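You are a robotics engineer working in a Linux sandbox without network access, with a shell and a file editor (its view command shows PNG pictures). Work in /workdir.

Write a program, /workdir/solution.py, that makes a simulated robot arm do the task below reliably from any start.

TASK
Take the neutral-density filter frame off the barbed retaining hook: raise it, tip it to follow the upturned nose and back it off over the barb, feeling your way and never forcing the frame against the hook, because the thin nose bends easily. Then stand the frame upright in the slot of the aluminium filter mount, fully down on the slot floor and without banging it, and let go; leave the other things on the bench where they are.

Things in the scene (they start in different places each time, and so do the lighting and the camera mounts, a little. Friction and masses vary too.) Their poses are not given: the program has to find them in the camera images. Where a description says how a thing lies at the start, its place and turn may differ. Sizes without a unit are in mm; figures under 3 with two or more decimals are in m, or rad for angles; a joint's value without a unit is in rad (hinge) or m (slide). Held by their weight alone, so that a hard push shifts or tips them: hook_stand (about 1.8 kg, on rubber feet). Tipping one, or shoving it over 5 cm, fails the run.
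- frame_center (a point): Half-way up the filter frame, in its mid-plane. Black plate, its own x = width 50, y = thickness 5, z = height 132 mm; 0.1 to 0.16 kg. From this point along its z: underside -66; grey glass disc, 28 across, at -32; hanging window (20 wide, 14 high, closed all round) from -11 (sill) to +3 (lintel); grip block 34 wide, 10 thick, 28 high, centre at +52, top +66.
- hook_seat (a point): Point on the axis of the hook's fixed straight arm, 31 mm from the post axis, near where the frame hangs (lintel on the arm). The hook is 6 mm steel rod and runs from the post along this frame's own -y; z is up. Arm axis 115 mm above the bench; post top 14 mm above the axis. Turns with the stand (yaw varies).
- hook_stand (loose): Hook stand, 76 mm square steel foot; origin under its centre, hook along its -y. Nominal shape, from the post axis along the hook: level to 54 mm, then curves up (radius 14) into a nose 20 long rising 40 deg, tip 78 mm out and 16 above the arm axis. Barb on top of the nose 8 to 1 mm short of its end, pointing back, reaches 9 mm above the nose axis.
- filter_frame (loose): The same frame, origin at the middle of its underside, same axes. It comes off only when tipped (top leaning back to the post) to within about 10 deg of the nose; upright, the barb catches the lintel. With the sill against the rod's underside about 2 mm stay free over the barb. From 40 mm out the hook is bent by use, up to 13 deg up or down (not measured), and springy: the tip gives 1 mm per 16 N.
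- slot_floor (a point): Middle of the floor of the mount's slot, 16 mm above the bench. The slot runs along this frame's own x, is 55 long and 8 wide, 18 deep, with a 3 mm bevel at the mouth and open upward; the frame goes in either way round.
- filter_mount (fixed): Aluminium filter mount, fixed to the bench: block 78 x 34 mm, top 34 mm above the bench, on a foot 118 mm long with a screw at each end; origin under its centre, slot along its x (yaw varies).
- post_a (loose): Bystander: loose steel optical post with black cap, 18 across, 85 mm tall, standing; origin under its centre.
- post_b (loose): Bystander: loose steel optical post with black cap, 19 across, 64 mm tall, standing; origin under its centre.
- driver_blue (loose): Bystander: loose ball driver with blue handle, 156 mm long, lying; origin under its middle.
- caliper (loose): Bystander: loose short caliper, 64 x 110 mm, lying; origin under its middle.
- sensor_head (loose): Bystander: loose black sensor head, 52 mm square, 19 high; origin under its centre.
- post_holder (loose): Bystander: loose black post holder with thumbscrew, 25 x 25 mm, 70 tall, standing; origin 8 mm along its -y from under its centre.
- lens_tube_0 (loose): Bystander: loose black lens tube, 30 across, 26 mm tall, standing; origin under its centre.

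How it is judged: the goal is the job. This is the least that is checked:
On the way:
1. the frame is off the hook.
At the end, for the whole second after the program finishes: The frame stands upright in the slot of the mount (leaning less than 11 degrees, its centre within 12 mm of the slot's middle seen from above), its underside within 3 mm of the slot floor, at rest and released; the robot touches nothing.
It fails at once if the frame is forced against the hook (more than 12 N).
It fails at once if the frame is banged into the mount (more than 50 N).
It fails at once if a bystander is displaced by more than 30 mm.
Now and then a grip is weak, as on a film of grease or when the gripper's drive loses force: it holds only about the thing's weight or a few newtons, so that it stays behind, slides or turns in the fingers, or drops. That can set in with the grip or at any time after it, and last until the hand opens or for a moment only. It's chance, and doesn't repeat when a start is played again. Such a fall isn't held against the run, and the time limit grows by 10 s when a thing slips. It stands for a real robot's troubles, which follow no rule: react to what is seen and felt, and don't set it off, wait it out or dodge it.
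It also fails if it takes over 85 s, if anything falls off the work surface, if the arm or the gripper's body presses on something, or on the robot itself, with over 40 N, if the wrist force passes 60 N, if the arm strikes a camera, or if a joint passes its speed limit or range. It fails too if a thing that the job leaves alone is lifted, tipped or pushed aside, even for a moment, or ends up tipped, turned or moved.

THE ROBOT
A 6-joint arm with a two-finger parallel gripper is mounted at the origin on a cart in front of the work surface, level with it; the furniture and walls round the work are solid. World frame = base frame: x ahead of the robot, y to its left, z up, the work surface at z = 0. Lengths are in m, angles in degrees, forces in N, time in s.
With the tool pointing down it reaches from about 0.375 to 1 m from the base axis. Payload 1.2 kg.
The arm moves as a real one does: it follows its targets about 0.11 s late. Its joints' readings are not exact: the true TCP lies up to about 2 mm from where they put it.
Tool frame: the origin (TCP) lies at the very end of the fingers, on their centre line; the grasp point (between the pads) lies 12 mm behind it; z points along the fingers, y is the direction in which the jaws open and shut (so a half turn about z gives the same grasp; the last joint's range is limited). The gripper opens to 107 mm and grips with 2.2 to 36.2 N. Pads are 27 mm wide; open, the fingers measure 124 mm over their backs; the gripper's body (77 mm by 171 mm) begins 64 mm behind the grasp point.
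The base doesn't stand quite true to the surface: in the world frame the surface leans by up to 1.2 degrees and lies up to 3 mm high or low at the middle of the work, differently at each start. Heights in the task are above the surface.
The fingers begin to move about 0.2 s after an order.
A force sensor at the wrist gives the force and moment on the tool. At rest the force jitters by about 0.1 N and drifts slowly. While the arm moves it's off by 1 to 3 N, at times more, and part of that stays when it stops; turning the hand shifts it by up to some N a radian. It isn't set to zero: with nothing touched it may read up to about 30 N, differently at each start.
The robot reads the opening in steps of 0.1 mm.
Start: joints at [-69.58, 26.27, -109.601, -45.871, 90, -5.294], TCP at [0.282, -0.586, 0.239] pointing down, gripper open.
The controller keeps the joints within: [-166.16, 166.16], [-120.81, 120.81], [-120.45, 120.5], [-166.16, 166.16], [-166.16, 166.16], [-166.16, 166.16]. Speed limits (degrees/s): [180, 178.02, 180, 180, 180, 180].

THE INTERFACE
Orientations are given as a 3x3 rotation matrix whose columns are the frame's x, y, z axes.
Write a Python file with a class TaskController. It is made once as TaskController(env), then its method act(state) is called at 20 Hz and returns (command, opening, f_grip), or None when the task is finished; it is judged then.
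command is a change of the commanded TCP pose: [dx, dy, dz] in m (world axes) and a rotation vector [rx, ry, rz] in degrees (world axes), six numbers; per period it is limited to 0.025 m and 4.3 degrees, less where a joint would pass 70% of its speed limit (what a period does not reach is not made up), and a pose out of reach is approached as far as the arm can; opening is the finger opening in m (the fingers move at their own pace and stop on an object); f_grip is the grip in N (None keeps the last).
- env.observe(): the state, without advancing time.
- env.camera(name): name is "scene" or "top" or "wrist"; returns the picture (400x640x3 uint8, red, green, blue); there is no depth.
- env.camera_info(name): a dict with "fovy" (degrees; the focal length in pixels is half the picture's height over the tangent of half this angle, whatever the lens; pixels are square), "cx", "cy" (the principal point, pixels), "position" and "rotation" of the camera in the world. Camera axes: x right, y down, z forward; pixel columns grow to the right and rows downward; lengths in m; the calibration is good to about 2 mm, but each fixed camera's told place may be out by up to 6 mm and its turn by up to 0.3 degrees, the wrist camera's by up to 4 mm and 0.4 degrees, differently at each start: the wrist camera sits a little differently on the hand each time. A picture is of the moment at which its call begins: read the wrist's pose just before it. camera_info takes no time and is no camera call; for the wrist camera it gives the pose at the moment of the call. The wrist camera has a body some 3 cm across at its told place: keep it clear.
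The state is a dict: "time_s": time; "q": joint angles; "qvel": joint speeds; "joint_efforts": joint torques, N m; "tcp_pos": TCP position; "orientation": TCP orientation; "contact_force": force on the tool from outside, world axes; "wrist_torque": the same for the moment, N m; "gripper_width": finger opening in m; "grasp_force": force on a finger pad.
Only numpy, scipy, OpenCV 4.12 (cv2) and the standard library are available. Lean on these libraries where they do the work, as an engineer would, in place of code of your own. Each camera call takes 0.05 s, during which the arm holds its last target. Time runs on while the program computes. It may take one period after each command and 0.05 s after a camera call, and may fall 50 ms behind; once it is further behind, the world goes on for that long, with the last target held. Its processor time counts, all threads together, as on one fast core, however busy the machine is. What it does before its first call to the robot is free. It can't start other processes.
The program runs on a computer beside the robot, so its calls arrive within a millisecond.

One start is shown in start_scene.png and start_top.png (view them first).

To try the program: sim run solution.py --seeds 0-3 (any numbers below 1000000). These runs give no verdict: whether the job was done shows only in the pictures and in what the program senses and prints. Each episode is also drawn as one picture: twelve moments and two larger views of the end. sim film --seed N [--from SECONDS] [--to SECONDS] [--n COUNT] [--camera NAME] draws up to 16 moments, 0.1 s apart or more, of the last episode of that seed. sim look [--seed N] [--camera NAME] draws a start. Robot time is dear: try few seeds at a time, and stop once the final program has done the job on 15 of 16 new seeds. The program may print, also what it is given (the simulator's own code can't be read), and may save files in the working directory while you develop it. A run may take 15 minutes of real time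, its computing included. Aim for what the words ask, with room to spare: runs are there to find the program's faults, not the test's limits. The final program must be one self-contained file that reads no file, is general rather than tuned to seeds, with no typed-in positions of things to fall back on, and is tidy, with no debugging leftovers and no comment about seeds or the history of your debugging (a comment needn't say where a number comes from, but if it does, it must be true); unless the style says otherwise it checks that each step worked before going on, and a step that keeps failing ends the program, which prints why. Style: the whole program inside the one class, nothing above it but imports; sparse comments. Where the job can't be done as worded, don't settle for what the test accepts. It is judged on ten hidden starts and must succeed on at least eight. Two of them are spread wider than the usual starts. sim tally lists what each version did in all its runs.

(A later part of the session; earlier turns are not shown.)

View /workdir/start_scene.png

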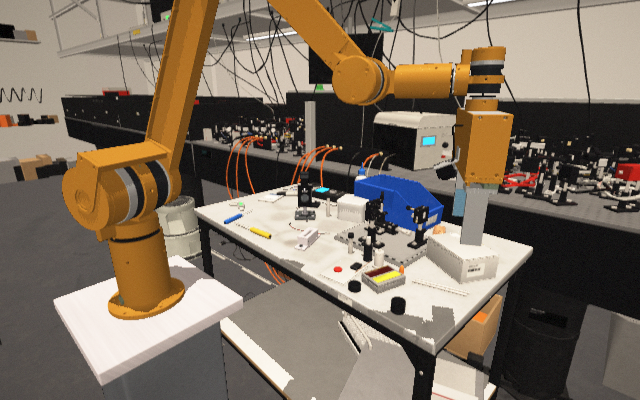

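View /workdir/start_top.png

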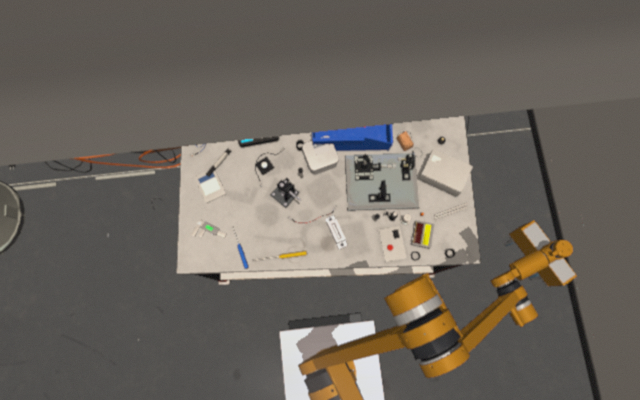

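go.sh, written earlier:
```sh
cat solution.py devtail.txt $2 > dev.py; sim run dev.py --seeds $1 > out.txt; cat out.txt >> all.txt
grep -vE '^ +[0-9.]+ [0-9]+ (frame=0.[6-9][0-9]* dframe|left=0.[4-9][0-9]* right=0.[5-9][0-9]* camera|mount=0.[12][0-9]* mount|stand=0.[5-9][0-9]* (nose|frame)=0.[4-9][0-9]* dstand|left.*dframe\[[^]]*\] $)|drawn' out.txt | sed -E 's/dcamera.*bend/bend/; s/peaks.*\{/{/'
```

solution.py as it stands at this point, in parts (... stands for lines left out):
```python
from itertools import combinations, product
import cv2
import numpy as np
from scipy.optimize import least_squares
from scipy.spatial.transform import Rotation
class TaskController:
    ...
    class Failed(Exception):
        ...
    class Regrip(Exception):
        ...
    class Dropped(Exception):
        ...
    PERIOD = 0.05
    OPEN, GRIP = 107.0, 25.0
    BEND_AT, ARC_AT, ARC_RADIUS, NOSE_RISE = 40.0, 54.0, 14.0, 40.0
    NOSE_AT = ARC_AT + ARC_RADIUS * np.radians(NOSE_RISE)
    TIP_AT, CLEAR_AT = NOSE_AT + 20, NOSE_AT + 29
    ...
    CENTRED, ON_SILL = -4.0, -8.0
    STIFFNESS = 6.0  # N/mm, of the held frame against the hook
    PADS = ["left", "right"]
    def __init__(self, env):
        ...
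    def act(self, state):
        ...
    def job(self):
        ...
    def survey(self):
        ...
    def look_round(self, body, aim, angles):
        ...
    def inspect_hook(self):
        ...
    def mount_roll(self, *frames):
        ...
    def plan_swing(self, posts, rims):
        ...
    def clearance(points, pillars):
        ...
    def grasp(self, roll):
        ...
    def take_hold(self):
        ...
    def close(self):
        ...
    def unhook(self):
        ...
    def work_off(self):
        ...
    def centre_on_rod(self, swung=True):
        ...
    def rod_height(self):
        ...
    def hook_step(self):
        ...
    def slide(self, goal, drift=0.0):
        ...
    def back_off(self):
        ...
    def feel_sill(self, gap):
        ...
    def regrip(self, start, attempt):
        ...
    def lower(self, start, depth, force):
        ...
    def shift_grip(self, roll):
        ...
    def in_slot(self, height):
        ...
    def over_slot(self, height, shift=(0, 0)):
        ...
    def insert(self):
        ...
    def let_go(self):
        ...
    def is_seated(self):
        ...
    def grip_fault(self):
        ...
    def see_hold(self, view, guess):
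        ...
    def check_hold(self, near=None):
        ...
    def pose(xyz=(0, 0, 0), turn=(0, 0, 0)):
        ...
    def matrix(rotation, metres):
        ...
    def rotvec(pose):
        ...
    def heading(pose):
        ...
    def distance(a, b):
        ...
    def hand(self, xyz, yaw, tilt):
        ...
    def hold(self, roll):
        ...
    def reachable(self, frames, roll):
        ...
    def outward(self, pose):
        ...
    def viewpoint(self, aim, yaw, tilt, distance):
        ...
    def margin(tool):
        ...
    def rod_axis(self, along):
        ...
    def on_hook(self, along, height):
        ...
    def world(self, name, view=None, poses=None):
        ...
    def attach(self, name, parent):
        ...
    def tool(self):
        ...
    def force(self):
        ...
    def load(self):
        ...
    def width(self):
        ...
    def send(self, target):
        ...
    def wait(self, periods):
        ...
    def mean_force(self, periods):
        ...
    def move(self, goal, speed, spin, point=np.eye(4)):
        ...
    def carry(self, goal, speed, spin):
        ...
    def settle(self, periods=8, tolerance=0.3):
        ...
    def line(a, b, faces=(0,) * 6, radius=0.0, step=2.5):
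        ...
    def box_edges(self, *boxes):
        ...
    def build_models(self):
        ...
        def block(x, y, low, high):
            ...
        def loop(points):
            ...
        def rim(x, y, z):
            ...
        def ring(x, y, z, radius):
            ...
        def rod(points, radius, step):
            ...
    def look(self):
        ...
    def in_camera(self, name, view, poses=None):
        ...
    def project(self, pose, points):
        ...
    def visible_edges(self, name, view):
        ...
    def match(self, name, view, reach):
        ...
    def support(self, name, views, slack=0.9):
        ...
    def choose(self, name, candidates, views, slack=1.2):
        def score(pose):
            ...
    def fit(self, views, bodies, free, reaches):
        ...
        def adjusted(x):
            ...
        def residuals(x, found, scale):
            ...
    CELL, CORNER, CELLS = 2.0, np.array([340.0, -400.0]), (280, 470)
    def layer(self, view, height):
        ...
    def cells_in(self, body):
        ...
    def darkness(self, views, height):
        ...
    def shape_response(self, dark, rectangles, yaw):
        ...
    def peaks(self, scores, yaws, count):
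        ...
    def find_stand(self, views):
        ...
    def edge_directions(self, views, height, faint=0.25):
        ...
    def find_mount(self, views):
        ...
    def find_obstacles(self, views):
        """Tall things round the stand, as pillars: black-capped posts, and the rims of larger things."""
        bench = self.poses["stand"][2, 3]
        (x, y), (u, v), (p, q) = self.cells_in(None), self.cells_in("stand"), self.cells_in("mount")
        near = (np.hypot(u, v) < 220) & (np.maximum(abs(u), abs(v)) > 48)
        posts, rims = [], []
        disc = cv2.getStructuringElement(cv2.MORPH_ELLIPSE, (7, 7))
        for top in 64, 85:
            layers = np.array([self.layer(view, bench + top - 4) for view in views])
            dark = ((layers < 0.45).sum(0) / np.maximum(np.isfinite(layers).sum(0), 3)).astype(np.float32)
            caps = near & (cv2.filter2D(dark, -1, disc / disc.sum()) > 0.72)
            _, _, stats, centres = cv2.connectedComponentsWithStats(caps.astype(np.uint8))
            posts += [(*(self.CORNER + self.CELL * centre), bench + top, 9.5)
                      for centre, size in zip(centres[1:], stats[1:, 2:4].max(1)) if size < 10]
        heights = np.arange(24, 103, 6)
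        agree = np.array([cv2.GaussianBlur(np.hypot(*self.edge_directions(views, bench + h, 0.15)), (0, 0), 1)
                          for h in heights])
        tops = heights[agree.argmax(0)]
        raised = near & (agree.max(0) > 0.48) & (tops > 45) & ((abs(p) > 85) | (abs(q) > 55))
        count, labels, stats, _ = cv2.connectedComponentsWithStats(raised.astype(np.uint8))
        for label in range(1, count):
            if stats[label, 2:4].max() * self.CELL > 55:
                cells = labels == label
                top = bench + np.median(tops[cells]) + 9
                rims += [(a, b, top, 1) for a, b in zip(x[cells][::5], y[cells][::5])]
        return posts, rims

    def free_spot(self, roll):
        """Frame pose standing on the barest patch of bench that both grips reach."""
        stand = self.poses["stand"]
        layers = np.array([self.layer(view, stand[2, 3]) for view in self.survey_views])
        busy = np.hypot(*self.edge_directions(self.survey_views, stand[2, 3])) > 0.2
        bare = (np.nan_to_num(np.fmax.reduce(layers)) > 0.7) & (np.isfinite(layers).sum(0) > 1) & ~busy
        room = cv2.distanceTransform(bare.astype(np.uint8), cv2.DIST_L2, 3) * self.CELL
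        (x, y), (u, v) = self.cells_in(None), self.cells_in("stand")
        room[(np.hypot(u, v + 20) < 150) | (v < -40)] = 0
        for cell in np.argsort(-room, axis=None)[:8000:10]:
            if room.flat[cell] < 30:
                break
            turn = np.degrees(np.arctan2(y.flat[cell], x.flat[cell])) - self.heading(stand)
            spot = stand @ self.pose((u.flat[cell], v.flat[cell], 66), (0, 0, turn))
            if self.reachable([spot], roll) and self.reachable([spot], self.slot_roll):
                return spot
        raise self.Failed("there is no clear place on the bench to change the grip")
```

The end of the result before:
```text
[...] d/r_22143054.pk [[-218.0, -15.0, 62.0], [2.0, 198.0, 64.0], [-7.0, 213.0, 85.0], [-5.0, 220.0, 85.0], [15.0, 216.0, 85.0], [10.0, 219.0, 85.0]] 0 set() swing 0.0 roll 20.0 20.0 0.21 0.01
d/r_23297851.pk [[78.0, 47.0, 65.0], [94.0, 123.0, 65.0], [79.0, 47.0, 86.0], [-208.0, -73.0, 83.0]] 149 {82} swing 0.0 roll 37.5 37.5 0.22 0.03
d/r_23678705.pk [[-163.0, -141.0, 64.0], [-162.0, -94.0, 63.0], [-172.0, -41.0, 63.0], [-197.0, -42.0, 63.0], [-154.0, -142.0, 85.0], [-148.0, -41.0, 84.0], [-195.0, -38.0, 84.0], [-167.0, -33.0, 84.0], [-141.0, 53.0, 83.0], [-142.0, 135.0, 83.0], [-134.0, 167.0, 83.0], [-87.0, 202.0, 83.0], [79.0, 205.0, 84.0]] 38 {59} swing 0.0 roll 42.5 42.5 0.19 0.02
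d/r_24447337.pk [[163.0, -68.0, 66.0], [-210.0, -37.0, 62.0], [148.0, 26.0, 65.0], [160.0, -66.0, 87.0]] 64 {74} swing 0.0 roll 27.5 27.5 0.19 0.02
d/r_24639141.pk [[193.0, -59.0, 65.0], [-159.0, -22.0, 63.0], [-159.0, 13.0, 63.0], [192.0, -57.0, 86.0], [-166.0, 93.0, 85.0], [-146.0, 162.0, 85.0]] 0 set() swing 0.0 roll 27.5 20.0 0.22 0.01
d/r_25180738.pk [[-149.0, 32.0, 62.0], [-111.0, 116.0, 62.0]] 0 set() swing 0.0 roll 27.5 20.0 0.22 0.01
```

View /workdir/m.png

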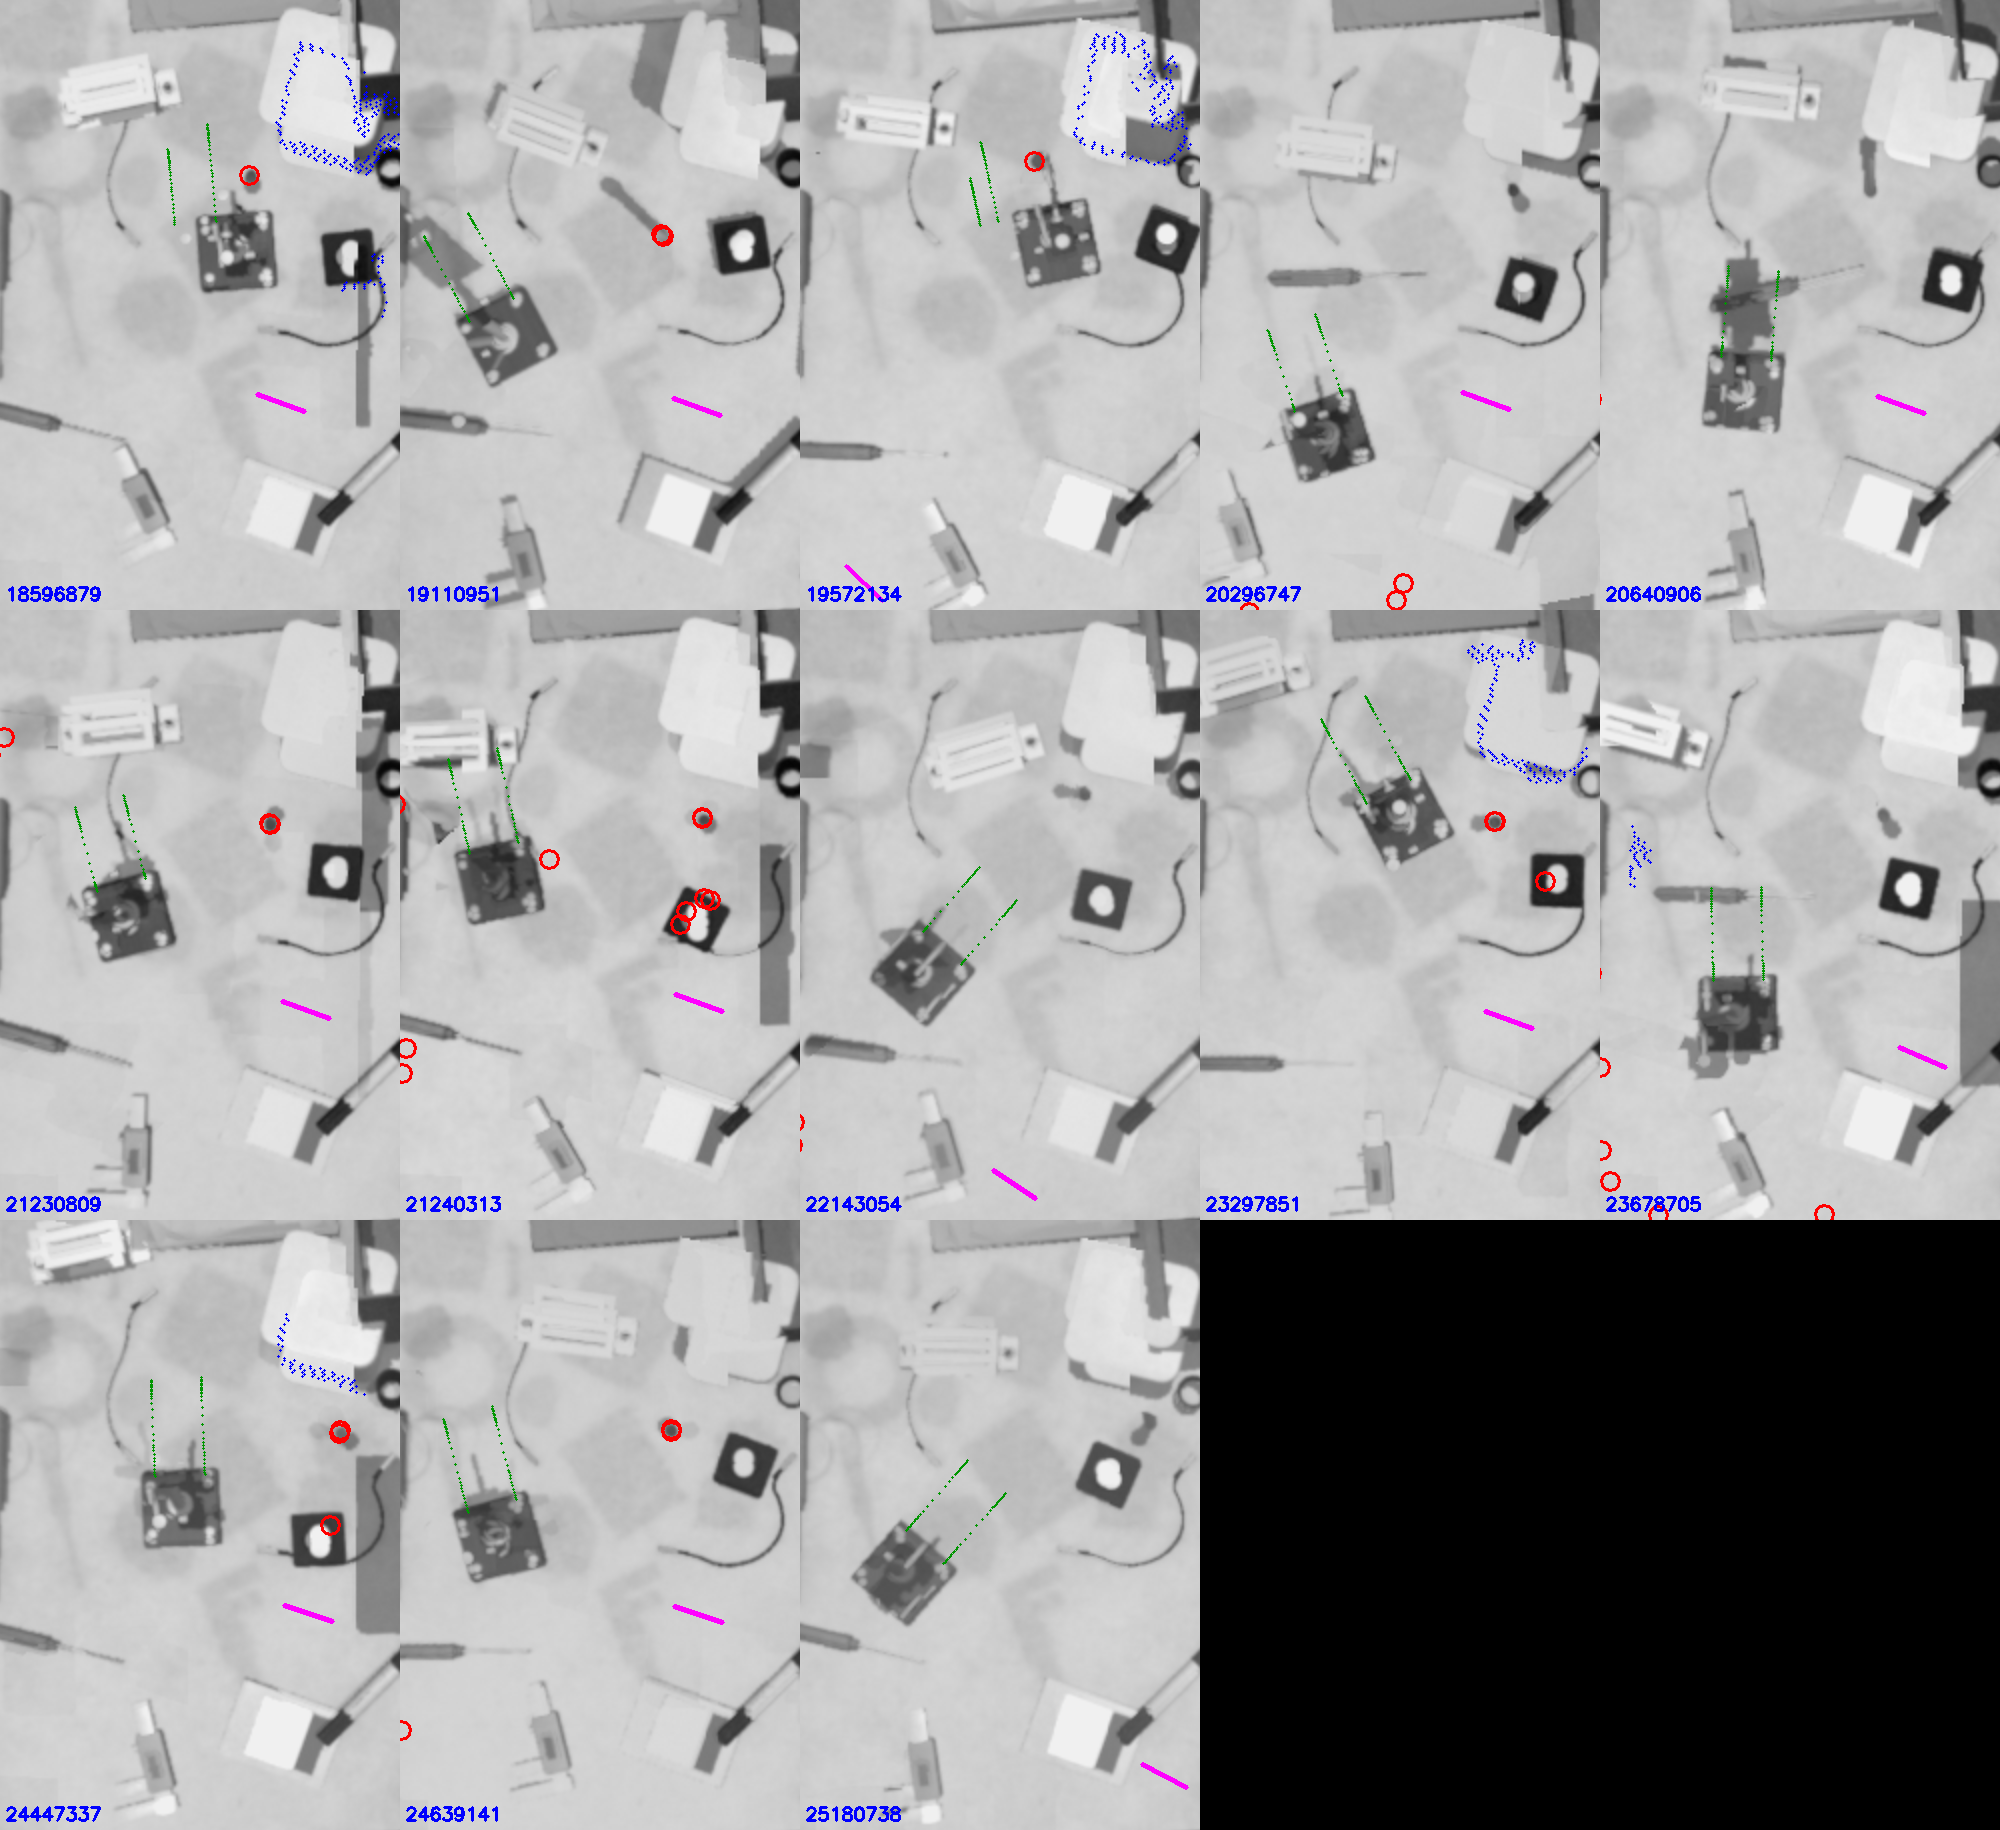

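```bash
cd /workdir; python3 - <<'E'
s=open('solution.py').read()
def between(a,b,new):
    global s
    i=s.index(a); j=s.index(b,i); s=s[:i]+new+s[j:]
between("        disc = cv2.getStr","        heights = np.arange(24",'''        offset = np.arange(-7, 8) * self.CELL + 1j * np.arange(-7, 8)[:, None] * self.CELL
        disc = (abs(offset) < 7.5) / np.sum(abs(offset) < 7.5)
        ring = np.exp(-((abs(offset) - 9) / 1.5) ** 2)
        ring = ring / ring.sum() * np.exp(2j * np.angle(offset))
        for top in 64, 85:
            layers = np.array([self.layer(view, bench + top - 4) for view in views])
            dark = (layers < 0.5).sum(0) / np.maximum(np.isfinite(layers).sum(0), 3)
            field = self.edge_directions(views, bench + top - 4)
            caps = cv2.filter2D(field[0], -1, ring.real) + cv2.filter2D(field[1], -1, ring.imag)
            caps *= near & (cv2.filter2D(dark, -1, disc) > 0.55)
            found = (caps > 0.2) & (caps == cv2.dilate(caps, np.ones((9, 9))))
            print(top,np.c_[u[found],v[found],caps[found],cv2.filter2D(dark, -1, disc)[found]].round(2).tolist())
            posts += [(a, b, bench + top, 9.5) for a, b in zip(x[found], y[found])]
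''')
s=s.replace('''        for cell in np.argsort(-room, axis=None)[:8000:10]:
            if room.flat[cell] < 30:
                break
''','''        cells = np.flatnonzero(room > 32)[::7]
        for cell in sorted(cells, key=lambda c: np.hypot(u.flat[c], v.flat[c]) - 10 * min(room.flat[c], 48)):
''')
open('solution.py','w').write(s)
E
python3 pl.py | sed 's/\[\[.*\]\] \([0-9]* [{s]\)/\1/'
```

```text
64 []
85 [[20.08, -72.86, 0.6, 1.0]]
d/r_18596879.pk 263 {80, 86} swing 35.00000000000001 roll 25.0 25.0 0.30 0.50
64 [[183.75, -20.04, 0.25, 0.79]]
85 [[186.37, -16.41, 0.73, 1.0]]
d/r_19110951.pk 0 set() swing 0.0 roll 32.5 22.5 0.27 0.01
64 [[140.43, -36.31, 0.24, 0.56]]
85 [[-5.12, -82.8, 0.54, 0.98]]
d/r_19572134.pk 223 {80, 86} swing 70.0 roll -5.0 32.5 0.31 0.87
64 []
85 []
d/r_20296747.pk [] 0 set() swing 0.0 roll 27.5 22.5 0.33 0.01
64 []
85 []
d/r_20640906.pk [] 0 set() swing 0.0 roll 20.0 20.0 0.32 0.01
64 [[159.92, -54.31, 0.31, 0.94]]
85 [[159.42, -52.37, 0.69, 1.0]]
d/r_21230809.pk 0 set() swing 0.0 roll 27.5 25.0 0.29 0.01
64 [[209.57, -18.45, 0.29, 0.91], [180.74, 75.54, 0.2, 0.62]]
85 [[209.14, -16.5, 0.68, 1.0]]
d/r_21240313.pk 0 set() swing 0.0 roll 40.0 40.0 0.29 0.01
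64 []
85 []
d/r_22143054.pk [] 0 set() swing 0.0 roll 20.0 20.0 0.30 0.01
64 []
85 [[80.15, 47.9, 0.68, 1.0]]
d/r_23297851.pk 149 {82} swing 0.0 roll 37.5 37.5 0.32 0.03
64 [[194.63, 95.87, 0.26, 0.65]]
85 [[194.73, 91.87, 0.25, 0.61]]
d/r_23678705.pk 38 {59} swing 0.0 roll 42.5 42.5 0.30 0.01
there is no clear place on the bench to change the grip
64 [[162.28, -69.16, 0.28, 0.81]]
85 [[164.1, -65.07, 0.52, 0.72]]
d/r_24447337.pk 64 {74} swing 0.0 roll 27.5 27.5 0.30 0.02
64 [[191.03, -56.41, 0.25, 0.89]]
85 [[192.97, -55.9, 0.68, 1.0]]
d/r_24639141.pk 0 set() swing 0.0 roll 27.5 20.0 0.34 0.01
64 []
85 []
d/r_25180738.pk [] 0 set() swing 0.0 roll 27.5 20.0 0.35 0.01
```

```bash
cd /workdir; sed -i '/print(top,np.c_/d; s/found = (caps > 0.2)/found = (caps > 0.36)/' solution.py; cat >> devtail.txt <<'E'
    def plan_swing(s,p,r):
        x=super().plan_swing(p,r);print('PLAN',np.array(x),s.slot_roll,[(s.inv(s.poses['stand'])@[*q[:3],1])[:3].round().tolist() for q in p],len(r));return x
E
sh go.sh 3; sh go.sh 12; ls -t pics | head -2
```

```text
seed 3: ran (59.6 s, 4.1 s of it while the program computed)
  {'wrist_N': 3.03, 'joint_speed': 0.68}
  printed:
    id 19572134
    6.0 1 stand=0.54 frame=0.56 stand[656.37  93.14  -1.5    0.64  -0.49 -11.93] frame[ -1.97 -30.8  115.     0.05  -0.71  -1.84] 
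    6.0 2 mount=0.52 mount[495.8  -27.25  -6.8    0.01  -0.7    6.6 ] 
    12.7 8 left=0.49 right=0.72 stand=0.71 frame=0.74 nose=0.66 bend 5.6
    12.7 9 mount=0.55 dmount[-0.76 -1.24  1.65  0.03 -0.37  0.7 ] 
    PLAN [70. -5.] 32.5 [[-3.0, -82.0, 86.0]] 214
    18.5 11 frame=0.48 dframe[-0.    0.43  0.   -0.01  0.    0.18] 
    18.58 DIP 4.278106838464737 unhook/work_off/centre_on_rod/move
    The frame has moved 2.0 mm in the fingers
    32.7 touch at -6.08
    47.88 DIP 9.336189329624176 shift_grip/carry/move
    The frame has moved 2.5 mm in the fingers
    51.6 25 mount=0.3 dmount[-0.08 -0.17  0.27 -0.    0.    0.05] 
    56.4 floor at [ 0.31  0.21 16.5 ]
    58.2 27 frame=0.85 mount=0.51 dframe[-0.08  1.15 -0.24 -0.26 -0.07  0.54] dmount[-0.   -0.12  0.07 -0.    0.    0.  ] 
    58.2 FOUND True [ 0.01  0.85 15.76] [-0.26 -0.07  0.54]
1 run
seed 12: ran (45.31 s, 3.71 s of it while the program computed)
  {'wrist_N': 3.08, 'joint_speed': 0.48}
  printed:
    id 18596879
    6.0 1 stand=0.52 frame=0.5 stand[637.9  101.79   0.24  -0.1   -0.7   -4.62] frame[ -2.18 -31.49 115.    -0.43  -0.18  -2.09] 
    6.0 2 mount=0.53 mount[521.9  -49.81  -1.35  -0.38  -0.74 -11.47] 
    12.7 8 left=0.5 right=0.72 stand=0.76 frame=0.78 nose=0.71 bend 9.7
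    12.7 9 mount=0.66 dmount[-0.79 -1.61  0.91 -0.4  -0.01  0.17] 
    PLAN [35. 25.] 25.0 [[22.0, -74.0, 84.0]] 230
    28.5 touch at -6.32
    37.1 20 mount=0.62 dmount[ 0.32 -0.24  0.49  0.    0.01  0.1 ] 
    42.2 floor at [ 0.42 -0.2  15.49]
    43.9 22 frame=0.9 mount=0.6 dframe[ 0.33 -0.05 -0.28  0.07 -0.1   0.98] dmount[ 0.19 -0.04  0.21  0.    0.    0.  ] 
    43.9 FOUND True [ 0.44  0.04 15.72] [ 0.07 -0.1   0.98]
1 run
film_36_12.png
film_35_3.png
```

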